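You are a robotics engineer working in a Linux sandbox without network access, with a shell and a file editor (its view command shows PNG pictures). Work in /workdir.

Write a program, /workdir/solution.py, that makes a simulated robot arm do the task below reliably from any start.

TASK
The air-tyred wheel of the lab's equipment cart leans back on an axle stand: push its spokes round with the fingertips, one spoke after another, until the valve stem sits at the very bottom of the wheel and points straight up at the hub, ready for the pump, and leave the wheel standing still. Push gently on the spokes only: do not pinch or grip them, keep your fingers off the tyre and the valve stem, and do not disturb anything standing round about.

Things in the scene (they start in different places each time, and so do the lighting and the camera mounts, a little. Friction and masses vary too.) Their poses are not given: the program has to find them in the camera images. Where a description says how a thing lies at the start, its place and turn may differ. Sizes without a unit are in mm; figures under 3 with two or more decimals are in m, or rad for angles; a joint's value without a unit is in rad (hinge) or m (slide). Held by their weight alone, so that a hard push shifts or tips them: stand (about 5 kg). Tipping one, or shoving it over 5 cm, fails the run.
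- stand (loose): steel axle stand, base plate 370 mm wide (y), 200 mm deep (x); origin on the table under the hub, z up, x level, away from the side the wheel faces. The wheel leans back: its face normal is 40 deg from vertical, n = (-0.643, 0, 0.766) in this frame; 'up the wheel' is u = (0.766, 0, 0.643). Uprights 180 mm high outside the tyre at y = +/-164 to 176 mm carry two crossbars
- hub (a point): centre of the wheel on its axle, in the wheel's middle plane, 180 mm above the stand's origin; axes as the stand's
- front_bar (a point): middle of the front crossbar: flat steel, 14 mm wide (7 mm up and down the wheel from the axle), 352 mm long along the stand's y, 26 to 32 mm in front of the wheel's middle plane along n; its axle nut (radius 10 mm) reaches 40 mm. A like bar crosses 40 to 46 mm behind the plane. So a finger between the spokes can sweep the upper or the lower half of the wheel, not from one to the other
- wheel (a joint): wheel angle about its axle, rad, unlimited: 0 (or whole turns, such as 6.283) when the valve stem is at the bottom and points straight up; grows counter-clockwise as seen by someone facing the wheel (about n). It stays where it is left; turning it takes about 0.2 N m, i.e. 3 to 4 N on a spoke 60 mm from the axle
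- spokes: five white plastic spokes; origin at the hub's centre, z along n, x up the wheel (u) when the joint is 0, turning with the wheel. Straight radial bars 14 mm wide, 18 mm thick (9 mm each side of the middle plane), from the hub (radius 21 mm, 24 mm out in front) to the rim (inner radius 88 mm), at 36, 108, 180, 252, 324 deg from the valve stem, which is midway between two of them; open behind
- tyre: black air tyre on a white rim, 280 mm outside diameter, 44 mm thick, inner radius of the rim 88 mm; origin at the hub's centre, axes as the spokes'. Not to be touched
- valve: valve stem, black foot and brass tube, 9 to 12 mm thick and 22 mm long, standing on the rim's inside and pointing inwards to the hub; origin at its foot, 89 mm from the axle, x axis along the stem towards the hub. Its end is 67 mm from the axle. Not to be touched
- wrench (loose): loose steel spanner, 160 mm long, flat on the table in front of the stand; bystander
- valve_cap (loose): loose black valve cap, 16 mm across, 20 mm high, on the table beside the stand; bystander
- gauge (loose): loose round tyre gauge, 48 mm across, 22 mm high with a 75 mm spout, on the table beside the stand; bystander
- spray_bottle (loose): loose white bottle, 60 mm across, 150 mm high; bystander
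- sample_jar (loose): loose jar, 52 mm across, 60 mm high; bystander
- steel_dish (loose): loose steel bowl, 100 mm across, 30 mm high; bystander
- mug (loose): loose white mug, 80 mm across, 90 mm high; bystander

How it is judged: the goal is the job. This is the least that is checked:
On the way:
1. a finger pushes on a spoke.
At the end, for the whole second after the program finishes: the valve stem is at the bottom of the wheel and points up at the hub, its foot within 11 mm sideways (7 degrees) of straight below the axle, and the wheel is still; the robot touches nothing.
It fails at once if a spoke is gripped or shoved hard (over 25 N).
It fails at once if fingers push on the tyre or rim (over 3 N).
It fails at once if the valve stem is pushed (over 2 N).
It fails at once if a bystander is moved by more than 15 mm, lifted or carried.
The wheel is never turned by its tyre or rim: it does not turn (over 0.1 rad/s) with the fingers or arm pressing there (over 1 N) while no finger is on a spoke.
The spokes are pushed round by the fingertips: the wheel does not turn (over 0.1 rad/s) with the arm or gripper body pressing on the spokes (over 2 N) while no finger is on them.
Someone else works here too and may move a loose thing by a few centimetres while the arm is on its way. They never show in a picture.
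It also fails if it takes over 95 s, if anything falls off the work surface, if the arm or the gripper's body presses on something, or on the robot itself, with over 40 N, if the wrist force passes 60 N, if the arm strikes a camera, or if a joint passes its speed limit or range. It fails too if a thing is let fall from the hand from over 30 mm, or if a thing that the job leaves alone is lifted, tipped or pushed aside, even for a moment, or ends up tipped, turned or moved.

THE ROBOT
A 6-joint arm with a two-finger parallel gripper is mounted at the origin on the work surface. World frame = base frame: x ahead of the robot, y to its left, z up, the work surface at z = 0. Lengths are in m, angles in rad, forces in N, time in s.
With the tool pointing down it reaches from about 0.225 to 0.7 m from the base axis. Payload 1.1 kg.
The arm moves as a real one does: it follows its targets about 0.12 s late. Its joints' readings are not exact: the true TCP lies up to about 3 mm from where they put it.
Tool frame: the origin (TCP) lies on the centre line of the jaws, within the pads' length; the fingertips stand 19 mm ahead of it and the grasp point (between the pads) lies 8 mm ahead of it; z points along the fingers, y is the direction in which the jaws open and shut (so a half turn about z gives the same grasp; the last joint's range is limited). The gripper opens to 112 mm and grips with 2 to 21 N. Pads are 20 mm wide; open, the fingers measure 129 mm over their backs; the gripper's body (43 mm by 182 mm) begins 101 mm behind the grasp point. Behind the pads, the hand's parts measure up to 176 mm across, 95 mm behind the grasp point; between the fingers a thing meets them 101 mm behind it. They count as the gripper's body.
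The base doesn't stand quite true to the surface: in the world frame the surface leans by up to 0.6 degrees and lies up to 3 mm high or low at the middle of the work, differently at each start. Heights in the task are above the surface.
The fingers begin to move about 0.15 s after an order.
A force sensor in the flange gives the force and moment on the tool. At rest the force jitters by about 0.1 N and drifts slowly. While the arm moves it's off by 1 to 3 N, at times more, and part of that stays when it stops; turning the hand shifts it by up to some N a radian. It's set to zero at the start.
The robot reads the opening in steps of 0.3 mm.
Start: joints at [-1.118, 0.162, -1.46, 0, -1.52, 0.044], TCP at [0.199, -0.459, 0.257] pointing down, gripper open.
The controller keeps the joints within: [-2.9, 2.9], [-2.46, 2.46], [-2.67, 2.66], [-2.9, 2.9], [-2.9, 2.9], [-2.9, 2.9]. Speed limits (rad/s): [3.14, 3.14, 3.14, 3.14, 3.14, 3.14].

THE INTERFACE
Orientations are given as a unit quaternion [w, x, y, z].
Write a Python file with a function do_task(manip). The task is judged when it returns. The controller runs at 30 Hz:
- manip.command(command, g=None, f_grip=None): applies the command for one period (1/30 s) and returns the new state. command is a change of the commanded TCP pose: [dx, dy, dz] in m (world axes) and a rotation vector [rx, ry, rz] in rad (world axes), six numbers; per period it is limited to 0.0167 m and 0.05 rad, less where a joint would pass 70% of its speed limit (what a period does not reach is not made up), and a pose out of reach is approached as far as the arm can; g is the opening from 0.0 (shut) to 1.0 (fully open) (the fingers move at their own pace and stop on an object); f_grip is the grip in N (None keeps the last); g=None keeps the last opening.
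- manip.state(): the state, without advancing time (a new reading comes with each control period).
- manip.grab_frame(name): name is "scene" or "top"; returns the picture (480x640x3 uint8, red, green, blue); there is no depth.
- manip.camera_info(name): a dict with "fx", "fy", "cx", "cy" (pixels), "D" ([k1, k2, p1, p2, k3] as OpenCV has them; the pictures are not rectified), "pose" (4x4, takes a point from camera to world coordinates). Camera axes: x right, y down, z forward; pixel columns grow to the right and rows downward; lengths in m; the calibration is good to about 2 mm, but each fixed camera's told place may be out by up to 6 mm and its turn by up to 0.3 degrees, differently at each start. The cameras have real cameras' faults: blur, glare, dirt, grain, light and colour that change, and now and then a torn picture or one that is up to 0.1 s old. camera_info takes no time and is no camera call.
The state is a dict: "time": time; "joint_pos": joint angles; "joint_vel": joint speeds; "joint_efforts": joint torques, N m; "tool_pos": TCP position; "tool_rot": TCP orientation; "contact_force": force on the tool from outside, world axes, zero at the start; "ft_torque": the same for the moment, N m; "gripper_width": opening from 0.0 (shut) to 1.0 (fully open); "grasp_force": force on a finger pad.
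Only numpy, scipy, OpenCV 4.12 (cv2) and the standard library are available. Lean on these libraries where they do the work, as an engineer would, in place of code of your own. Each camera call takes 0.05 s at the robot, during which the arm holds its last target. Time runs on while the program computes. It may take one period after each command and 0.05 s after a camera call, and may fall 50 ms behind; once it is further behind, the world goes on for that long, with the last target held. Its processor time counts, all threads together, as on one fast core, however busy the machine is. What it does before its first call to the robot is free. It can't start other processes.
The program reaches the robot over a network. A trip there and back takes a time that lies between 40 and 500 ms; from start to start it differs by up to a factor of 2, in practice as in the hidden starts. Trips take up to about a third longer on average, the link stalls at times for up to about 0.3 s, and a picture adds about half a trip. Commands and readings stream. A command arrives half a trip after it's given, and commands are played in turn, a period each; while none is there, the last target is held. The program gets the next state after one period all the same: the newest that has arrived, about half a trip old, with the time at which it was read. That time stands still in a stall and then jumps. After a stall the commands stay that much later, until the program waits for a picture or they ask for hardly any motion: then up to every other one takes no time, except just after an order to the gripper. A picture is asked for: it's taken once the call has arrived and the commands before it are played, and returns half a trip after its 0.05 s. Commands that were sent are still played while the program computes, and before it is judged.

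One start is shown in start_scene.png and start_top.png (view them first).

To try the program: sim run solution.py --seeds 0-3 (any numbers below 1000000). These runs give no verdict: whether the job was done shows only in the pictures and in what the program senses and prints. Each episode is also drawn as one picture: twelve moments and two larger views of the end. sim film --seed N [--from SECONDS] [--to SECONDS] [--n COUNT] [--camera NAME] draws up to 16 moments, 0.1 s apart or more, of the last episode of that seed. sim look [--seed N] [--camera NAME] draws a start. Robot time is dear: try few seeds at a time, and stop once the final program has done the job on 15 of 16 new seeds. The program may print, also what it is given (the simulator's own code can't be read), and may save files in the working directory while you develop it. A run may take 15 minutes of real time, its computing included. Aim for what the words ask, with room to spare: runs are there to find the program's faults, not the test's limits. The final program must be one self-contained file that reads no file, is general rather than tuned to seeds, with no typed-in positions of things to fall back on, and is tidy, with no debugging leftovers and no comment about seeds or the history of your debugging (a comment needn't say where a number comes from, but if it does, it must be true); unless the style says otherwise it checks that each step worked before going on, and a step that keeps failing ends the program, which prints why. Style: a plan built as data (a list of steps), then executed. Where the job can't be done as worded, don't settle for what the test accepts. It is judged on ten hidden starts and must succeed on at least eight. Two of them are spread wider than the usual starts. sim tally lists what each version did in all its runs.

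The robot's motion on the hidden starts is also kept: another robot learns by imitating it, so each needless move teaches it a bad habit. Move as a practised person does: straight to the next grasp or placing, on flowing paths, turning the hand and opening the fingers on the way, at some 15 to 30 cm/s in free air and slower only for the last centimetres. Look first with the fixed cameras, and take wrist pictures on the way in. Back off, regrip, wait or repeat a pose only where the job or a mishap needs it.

View /workdir/start_scene.png

View /workdir/start_top.png

```bash
cd /workdir; ls -la; sim --help; sim run --help; sim look --help; sim film --help; nproc; python3 -V
```

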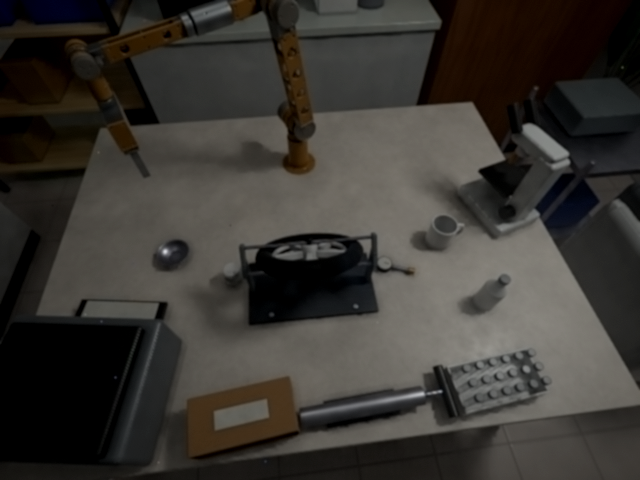

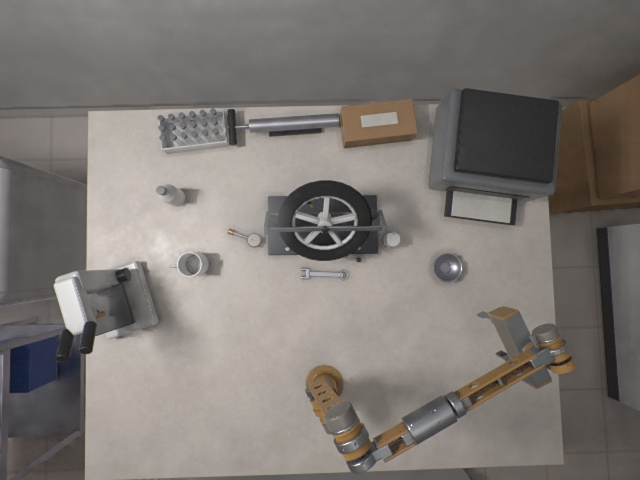

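```text
total 648
drwxr-xr-x  3 agent agent   4096 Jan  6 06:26 .
drwxr-xr-x 23 root  root    4096 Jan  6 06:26 ..
drwxr-xr-x  2 agent agent   4096 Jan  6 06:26 pics
-rw-r--r--  1 agent agent 299113 Jan  1  1970 start_scene.png
-rw-r--r--  1 agent agent 344249 Jan  1  1970 start_top.png
usage: sim [-h] {run,look,film,tally} ...

positional arguments:
  {run,look,film,tally}

options:
  -h, --help            show this help message and exit
usage: sim run [-h] [--seeds SEEDS] [--film] program

positional arguments:
  program

options:
  -h, --help     show this help message and exit
  --seeds SEEDS
  --film
usage: sim look [-h] [--seed SEED] [--camera CAMERA]

options:
  -h, --help       show this help message and exit
  --seed SEED
  --camera CAMERA
usage: sim film [-h] [--seed SEED] [--from START] [--to STOP] [--n N]
                [--camera CAMERA]

options:
  -h, --help       show this help message and exit
  --seed SEED
  --from START
  --to STOP
  --n N
  --camera CAMERA
4
Python 3.13.15
```

```bash
cd /workdir; for s in 1 2 3; do sim look --seed $s --camera top; done; sim look --seed 1; ls pics; python3 -c "
import cv2
im=cv2.imread('start_top.png');cv2.imwrite('z.png',cv2.resize(im[165:285,245:405],None,fx=7,fy=7,interpolation=cv2.INTER_CUBIC))"; sim tally
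```

View /workdir/z.png

```text
picture: /workdir/pics/look_1.png
picture: /workdir/pics/look_2.png
picture: /workdir/pics/look_3.png
picture: /workdir/pics/look_4.png
look_1.png
look_2.png
look_3.png
look_4.png
no runs yet
```

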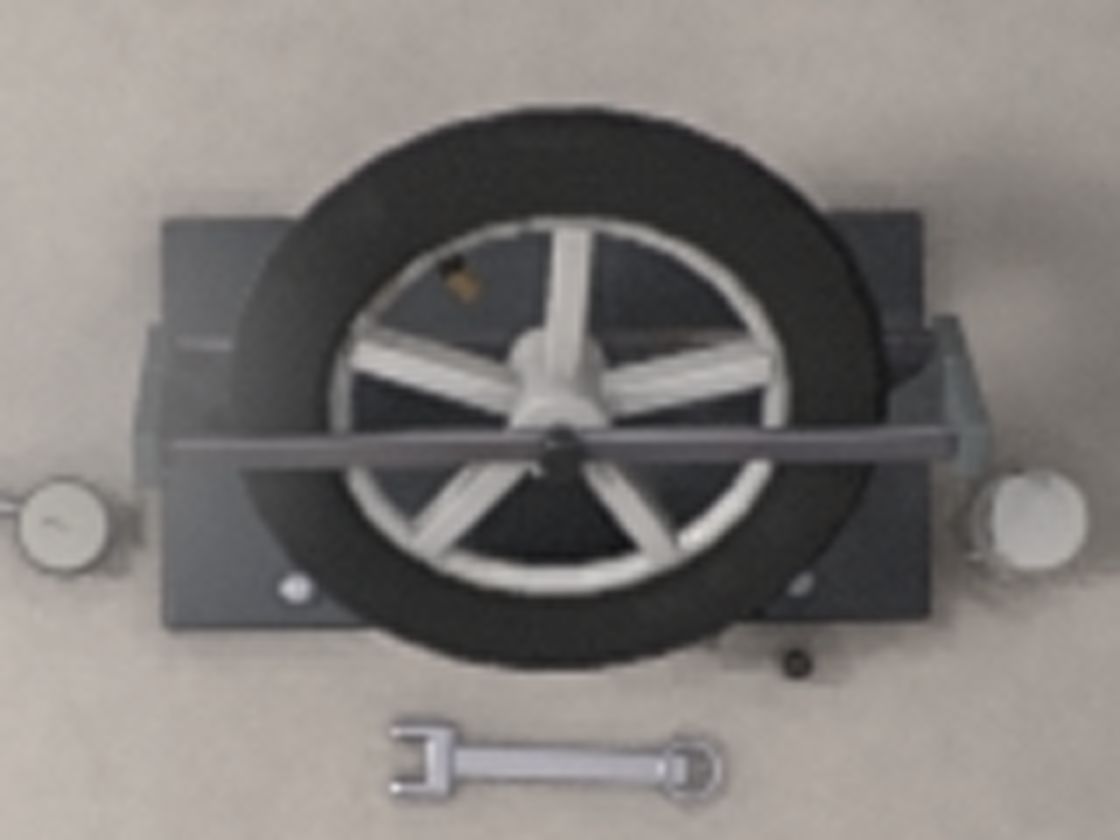

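```bash
cd /workdir; mkdir -p data; cat > collect.py <<'E'
import numpy as np, pickle, time
def do_task(m):
    s=m.state()
    d={'state':s,'info':{c:m.camera_info(c) for c in('top','scene')},'top':[],'scene':[]}
    for c in ('top','scene','top'):
        d[c].append(m.grab_frame(c)); print(m.state()['time'])
    import os
    k=len(os.listdir('/workdir/data'))
    pickle.dump(d,open('/workdir/data/d_%d.pkl'%(time.time_ns()//1000%10**10),'wb'))
    print(d['info'],s)
E
sim run collect.py --seeds 0-1; ls data
```

View /workdir/pics/look_1.png

View /workdir/pics/look_4.png

```text
seed 0: ran (1.99 s)
  peaks (forces smoothed over 0.04 s; joint_speed as a share of its limit): {'wrist_N': 0.04, 'joint_speed': 0.0}
  printed:
    0.175
    0.4
    0.6333
    {'top': {'fx': 391.31, 'fy': 390.74, 'cx': 316.67, 'cy': 237.13, 'D': array([-0.05383,  0.0624 ,  0.00013,  0.00065, -0.02057]), 'pose': array([[-0.00735387, -0.9974502 ,  0.070986  ,  0.4231383 ],
           [-0.99996705,  0.00757933,  0.00290717,  0.01193269],
           [-0.00343778, -0.07096229, -0.99747308,  1.30278743],
           [ 0.        ,  0.        ,  0.        ,  1.        ]])}, 'scene': {'fx': 349.69333333333327, 'fy': 349.48, 'cx': 320.84666666666664, 'cy': 244.40666666666667, 'D': array([0., 0., 0., 0., 0.]), 'pose': array([[ 0.13855311,  0.84207325, -0.52126353,  0.99281301],
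           [ 0.99030132, -0.11232142,  0.08177526, -0.04852923],
           [ 0.0103117 , -0.52753818, -0.84946874,  0.96896878],
           [ 0.        ,  0.        ,  0.        ,  1.        ]])}} {'time': 0.0, 'joint_pos': array([-1.11566729,  0.16149348, -1.46649188,  0.00291198, -1.51723108,
            0.04380794]), 'joint_vel': array([ 5.23681786e-04, -8.06914649e-04, -9.64464719e-04, -5.25566022e-04,
           -1.65561881e-03, -1.55599458e-05]), 'joint_efforts': array([-2.04634214e-02, -1.19518237e+01,  7.71381655e+00, -4.46626509e-01,
           -1.26572523e-02,  2.72463093e-03]), 'tool_pos': array([ 0.20011698, -0.45683449,  0.25447747]), 'tool_rot': array([-2.17515542e-03,  8.36560007e-01, -5.47870385e-01, -8.15506017e-04]), 'contact_force': array([0., 0., 0.]), 'ft_torque': array([-4.10507518e-05, -5.77597192e-04,  3.49394548e-04]), 'grasp_force': 0.0, 'gripper_width': 0.9994444444444445}
seed 1: ran (1.92 s)
  peaks (forces smoothed over 0.04 s; joint_speed as a share of its limit): {'wrist_N': 0.11, 'joint_speed': 0.0}
  printed:
    0.15
    0.35
    0.5667
    {'top': {'fx': 391.31, 'fy': 390.74, 'cx': 316.67, 'cy': 237.13, 'D': array([-0.05383,  0.0624 ,  0.00013,  0.00065, -0.02057]), 'pose': array([[-2.01558330e-02, -9.97151424e-01,  7.26827340e-02,
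             4.16354177e-01],
           [-9.99795494e-01,  2.02222386e-02,  1.77799544e-04,
             3.04812210e-02],
           [-1.64710066e-03, -7.26642862e-02, -9.97355097e-01,
             1.32180784e+00],
           [ 0.00000000e+00,  0.00000000e+00,  0.00000000e+00,
             1.00000000e+00]])}, 'scene': {'fx': 349.69333333333327, 'fy': 349.48, 'cx': 320.84666666666664, 'cy': 244.40666666666667, 'D': array([0., 0., 0., 0., 0.]), 'pose': array([[ 0.19500355,  0.81712483, -0.54247639,  1.00310075],
           [ 0.98079246, -0.15995245,  0.11163047, -0.06404191],
           [ 0.0044456 , -0.55382509, -0.83262117,  0.92417135],
           [ 0.        ,  0.        ,  0.        ,  1.        ]])}} {'time': 0.0, 'joint_pos': array([-1.12052131,  0.16150394, -1.45996929,  0.00288841, -1.51808053,
            0.04391497]), 'joint_vel': array([-2.91357593e-03, -3.28363717e-05, -8.95314854e-04, -1.69835192e-03,
           -2.35590118e-03,  1.09647457e-03]), 'joint_efforts': array([ 8.29292676e-02, -1.19937925e+01,  9.05080686e+00, -4.36194683e-01,
           -1.39765260e-03,  6.29703456e-03]), 'tool_pos': array([ 0.1986899 , -0.45945638,  0.25732726]), 'tool_rot': array([-7.15658967e-04,  8.35202657e-01, -5.49939453e-01,  1.61470344e-03]), 'contact_force': array([0., 0., 0.]), 'ft_torque': array([0.00669468, 0.00446286, 0.00252263]), 'grasp_force': 0.0, 'gripper_width': 0.9994444444444445}
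2 run
d_6834491158.pkl
d_6835663626.pkl
```

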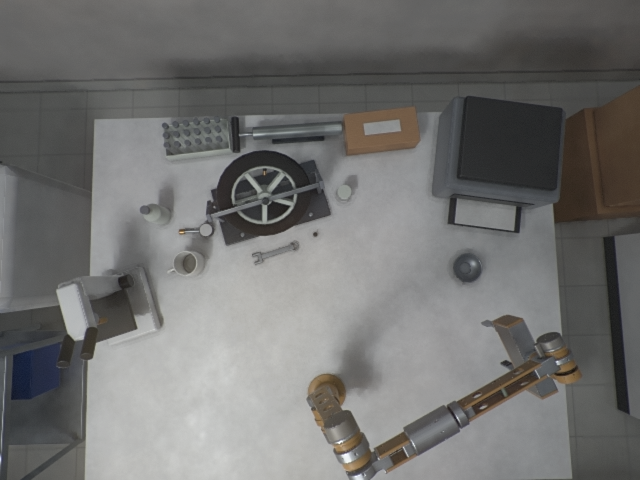

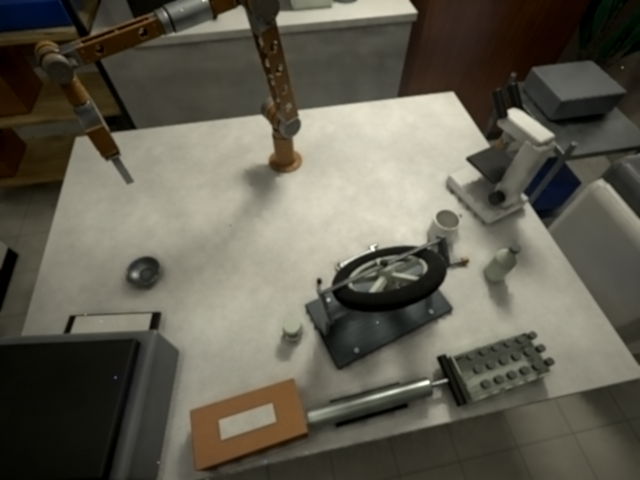

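```bash
cd /workdir; sed -i "s/    print(d\['info'\],s)//" collect.py; sim run collect.py --seeds 2-11 | grep -A5 seed | tr '\n' ' '; python3 -c "
import cv2,glob,pickle,numpy as np
fs=sorted(glob.glob('data/*.pkl'));T=[];S=[]
for f in fs:
    d=pickle.load(open(f,'rb'));T.append(cv2.resize(d['top'][0][90:320,150:490,::-1],None,fx=1.5,fy=1.5,interpolation=cv2.INTER_CUBIC));S.append(d['scene'][0][150:430,130:550,::-1])
    print(d['info']['top']['pose'][:3,3],d['info']['scene']['pose'][:3,3])
g=lambda L:np.vstack([np.hstack(L[i:i+3]) for i in range(0,12,3)])
cv2.imwrite('z.png',g(T));cv2.imwrite('z2.png',g(S))"; ls pics
```

View /workdir/z.png

View /workdir/z2.png

```text
seed 2: ran (2.18 s)   peaks (forces smoothed over 0.04 s; joint_speed as a share of its limit): {'wrist_N': 0.09, 'joint_speed': 0.0}   printed:     0.2083     0.4917     0.7833 seed 3: ran (2.27 s)   peaks (forces smoothed over 0.04 s; joint_speed as a share of its limit): {'wrist_N': 0.48, 'joint_speed': 0.01}   printed:     0.2417     0.5667     0.8667 seed 4: ran (2.03 s)   peaks (forces smoothed over 0.04 s; joint_speed as a share of its limit): {'wrist_N': 0.44, 'joint_speed': 0.0}   printed:     0.175     0.4167     0.6667 seed 5: ran (2.31 s)   peaks (forces smoothed over 0.04 s; joint_speed as a share of its limit): {'wrist_N': 0.06, 'joint_speed': 0.0}   printed:     0.2167     0.5583     0.9167 seed 6: ran (2.23 s)   peaks (forces smoothed over 0.04 s; joint_speed as a share of its limit): {'wrist_N': 0.08, 'joint_speed': 0.0}   printed:     0.225     0.5333     0.85 seed 7: ran (2.1 s)   peaks (forces smoothed over 0.04 s; joint_speed as a share of its limit): {'wrist_N': 0.17, 'joint_speed': 0.0}   printed:     0.2     0.4583     0.725 seed 8: ran (2.15 s)   peaks (forces smoothed over 0.04 s; joint_speed as a share of its limit): {'wrist_N': 0.48, 'joint_speed': 0.01}   printed:     0.1917     0.4917     0.775 seed 9: ran (1.92 s)   peaks (forces smoothed over 0.04 s; joint_speed as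 a share of its limit): {'wrist_N': 0.09, 'joint_speed': 0.0}   printed:     0.1583     0.3583     0.5667 seed 10: ran (2.13 s)   peaks (forces smoothed over 0.04 s; joint_speed as a share of its limit): {'wrist_N': 0.04, 'joint_speed': 0.0}   printed:     0.2083     0.475     0.75 seed 11: ran (1.91 s)   peaks (forces smoothed over 0.04 s; joint_speed as a share of its limit): {'wrist_N': 0.01, 'joint_speed': 0.0}   printed:     0.15     0.35     0.5417 [0.41635418 0.03048122 1.32180784] [ 1.00310075 -0.06404191  0.92417135]
[0.4231383  0.01193269 1.30278743] [ 0.99281301 -0.04852923  0.96896878]
[0.41450331 0.0375106  1.32589554] [ 1.01027123 -0.04358654  0.95239102]
[0.41670583 0.0260969  1.32435749] [ 1.00169429 -0.05516759  0.95630179]
[0.41425904 0.01899436 1.32812896] [ 1.01434938 -0.02565277  0.95353029]
[0.41560303 0.03032681 1.31150402] [ 0.99914818 -0.06351807  0.95094913]
[0.45190736 0.0133126  1.31743057] [ 1.00113967 -0.05060182  0.95803638]
[0.39608675 0.00972671 1.30609032] [ 0.98253148 -0.06786479  0.93069784]
[0.42468744 0.03379622 1.325668  ] [ 1.0064845 -0.0327593  0.935568 ]
[0.44194392 0.03931642 1.31704013] [ 1.02916547 -0.04314805  0.92538694]
[0.45127383 0.01498588 1.3333388 ] [ 1.00225448 -0.04183283  0.94876697]
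[0.4072005  0.02597727 1.32876031] [ 0.98367879 -0.02359665  0.95120217]
look_1.png
look_2.png
look_3.png
look_4.png
```

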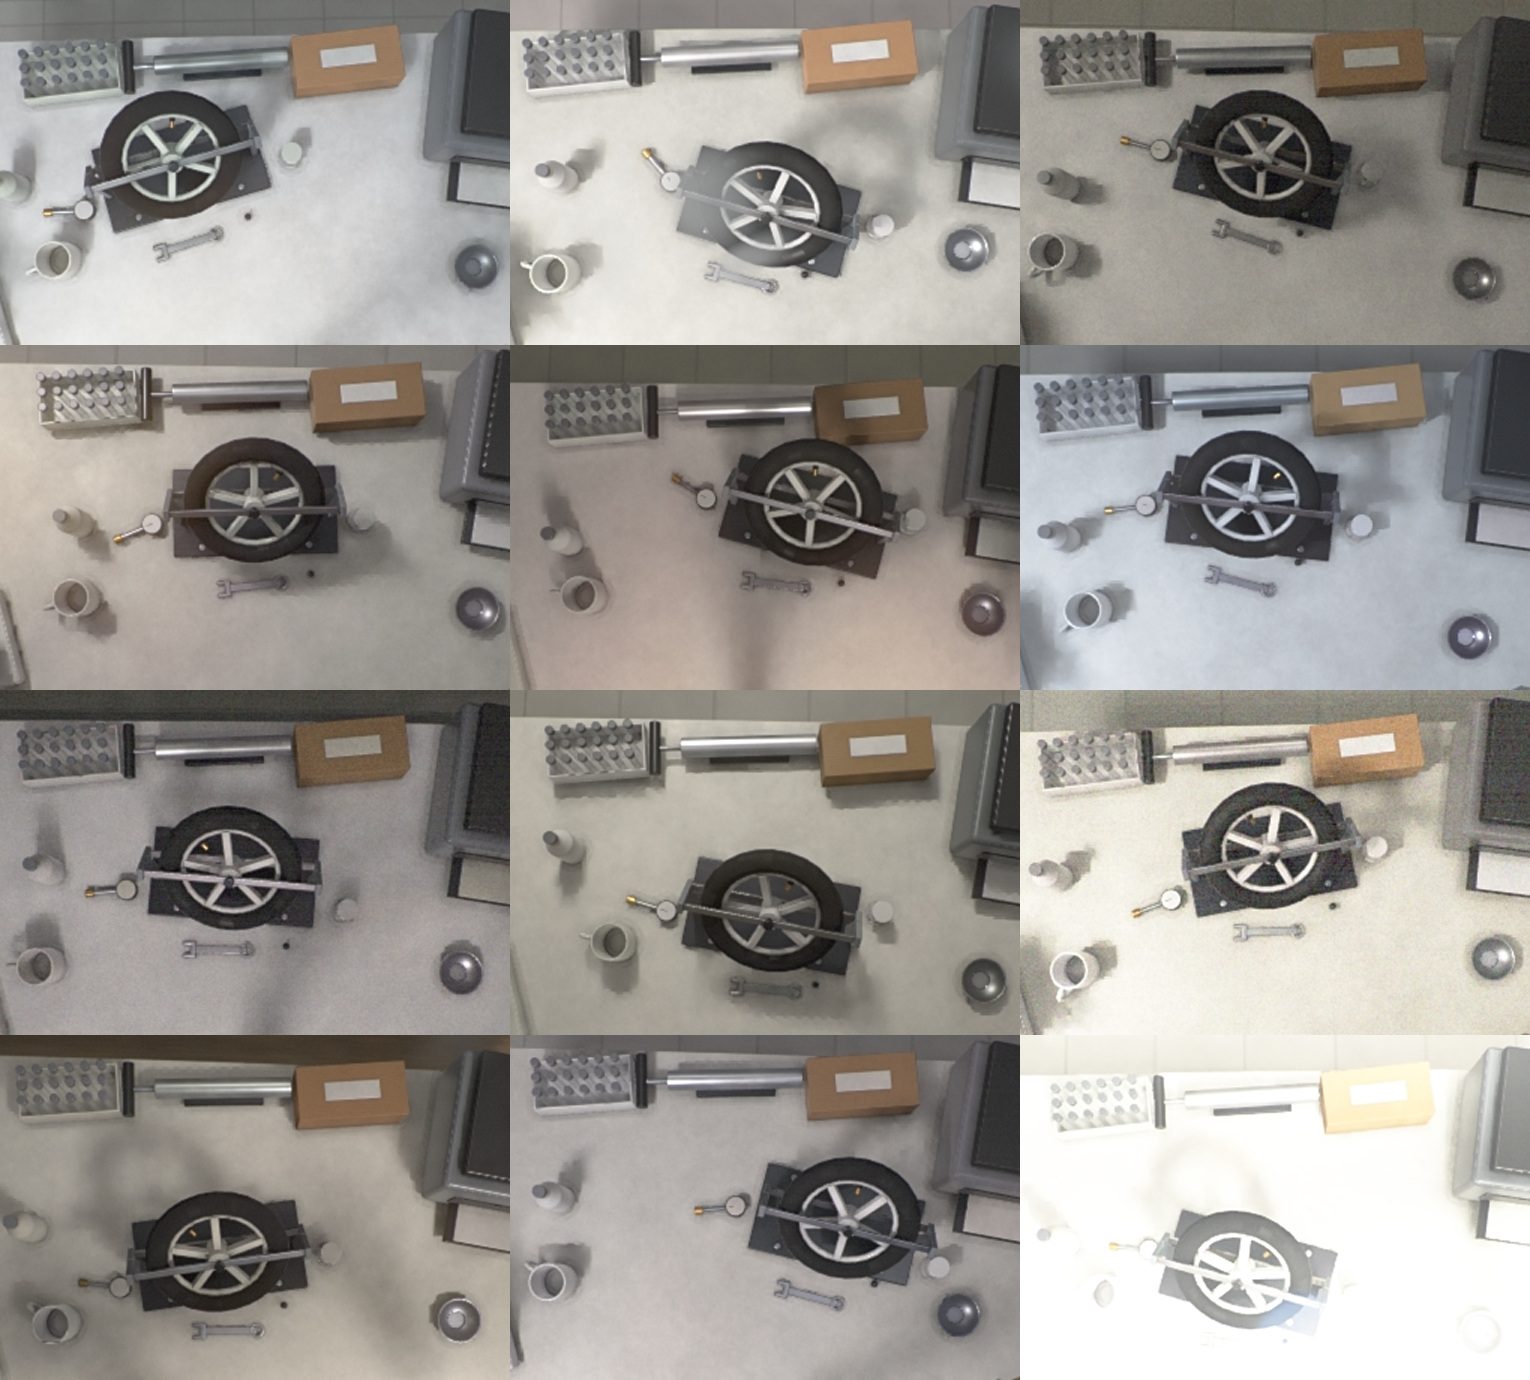

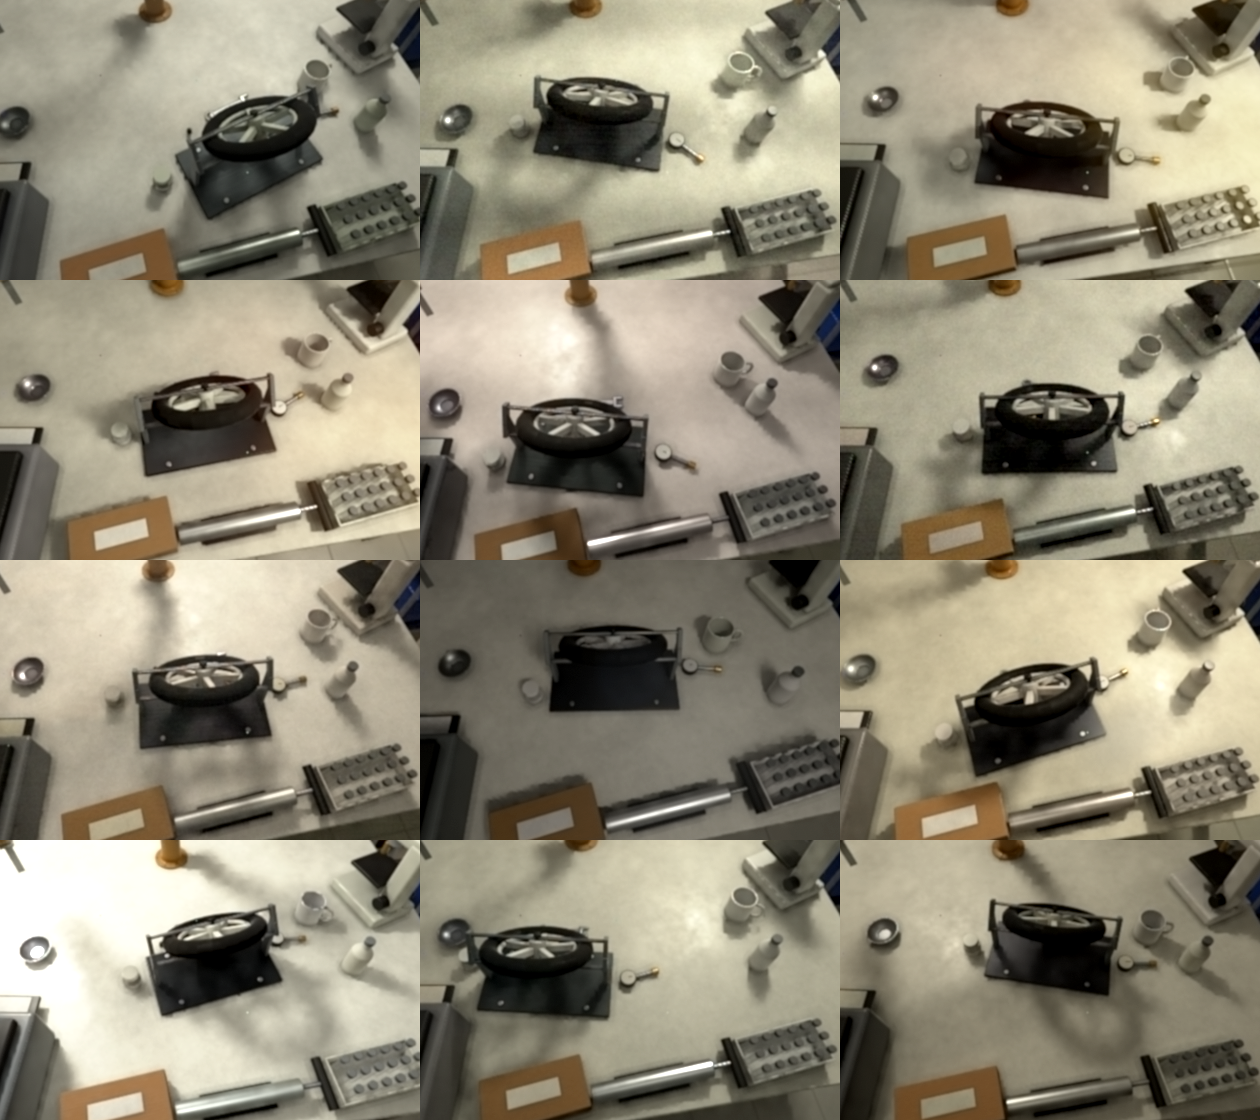

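```bash
cd /workdir; python3 -c "
import cv2,glob,pickle,numpy as np
fs=sorted(glob.glob('data/*.pkl'))
d=pickle.load(open(fs[5],'rb'));a=(d['top'][0].astype(float)+d['top'][1])/2
a=cv2.resize(a[135:255,240:390,::-1],None,fx=6,fy=6,interpolation=cv2.INTER_CUBIC)
b=cv2.resize(d['scene'][0][235:355,255:405,::-1].astype(float),None,fx=6,fy=6,interpolation=cv2.INTER_CUBIC)
d=pickle.load(open(fs[11],'rb'))
c=cv2.resize(d['top'][0][185:305,225:375,::-1].astype(float),None,fx=6,fy=6,interpolation=cv2.INTER_CUBIC)
e=cv2.resize(d['top'][1][280:400,450:600,::-1].astype(float),None,fx=6,fy=6,interpolation=cv2.INTER_CUBIC)
g=lambda x:255*(x.clip(0,255)/255)**.65
cv2.imwrite('z.png',np.vstack([np.hstack([g(a),g(b)]),np.hstack([c,e])]))"
```

View /workdir/z.png

```text
[ WARN:0@0.615] global loadsave.cpp:1063 imwrite_ Unsupported depth image for selected encoder is fallbacked to CV_8U.
```

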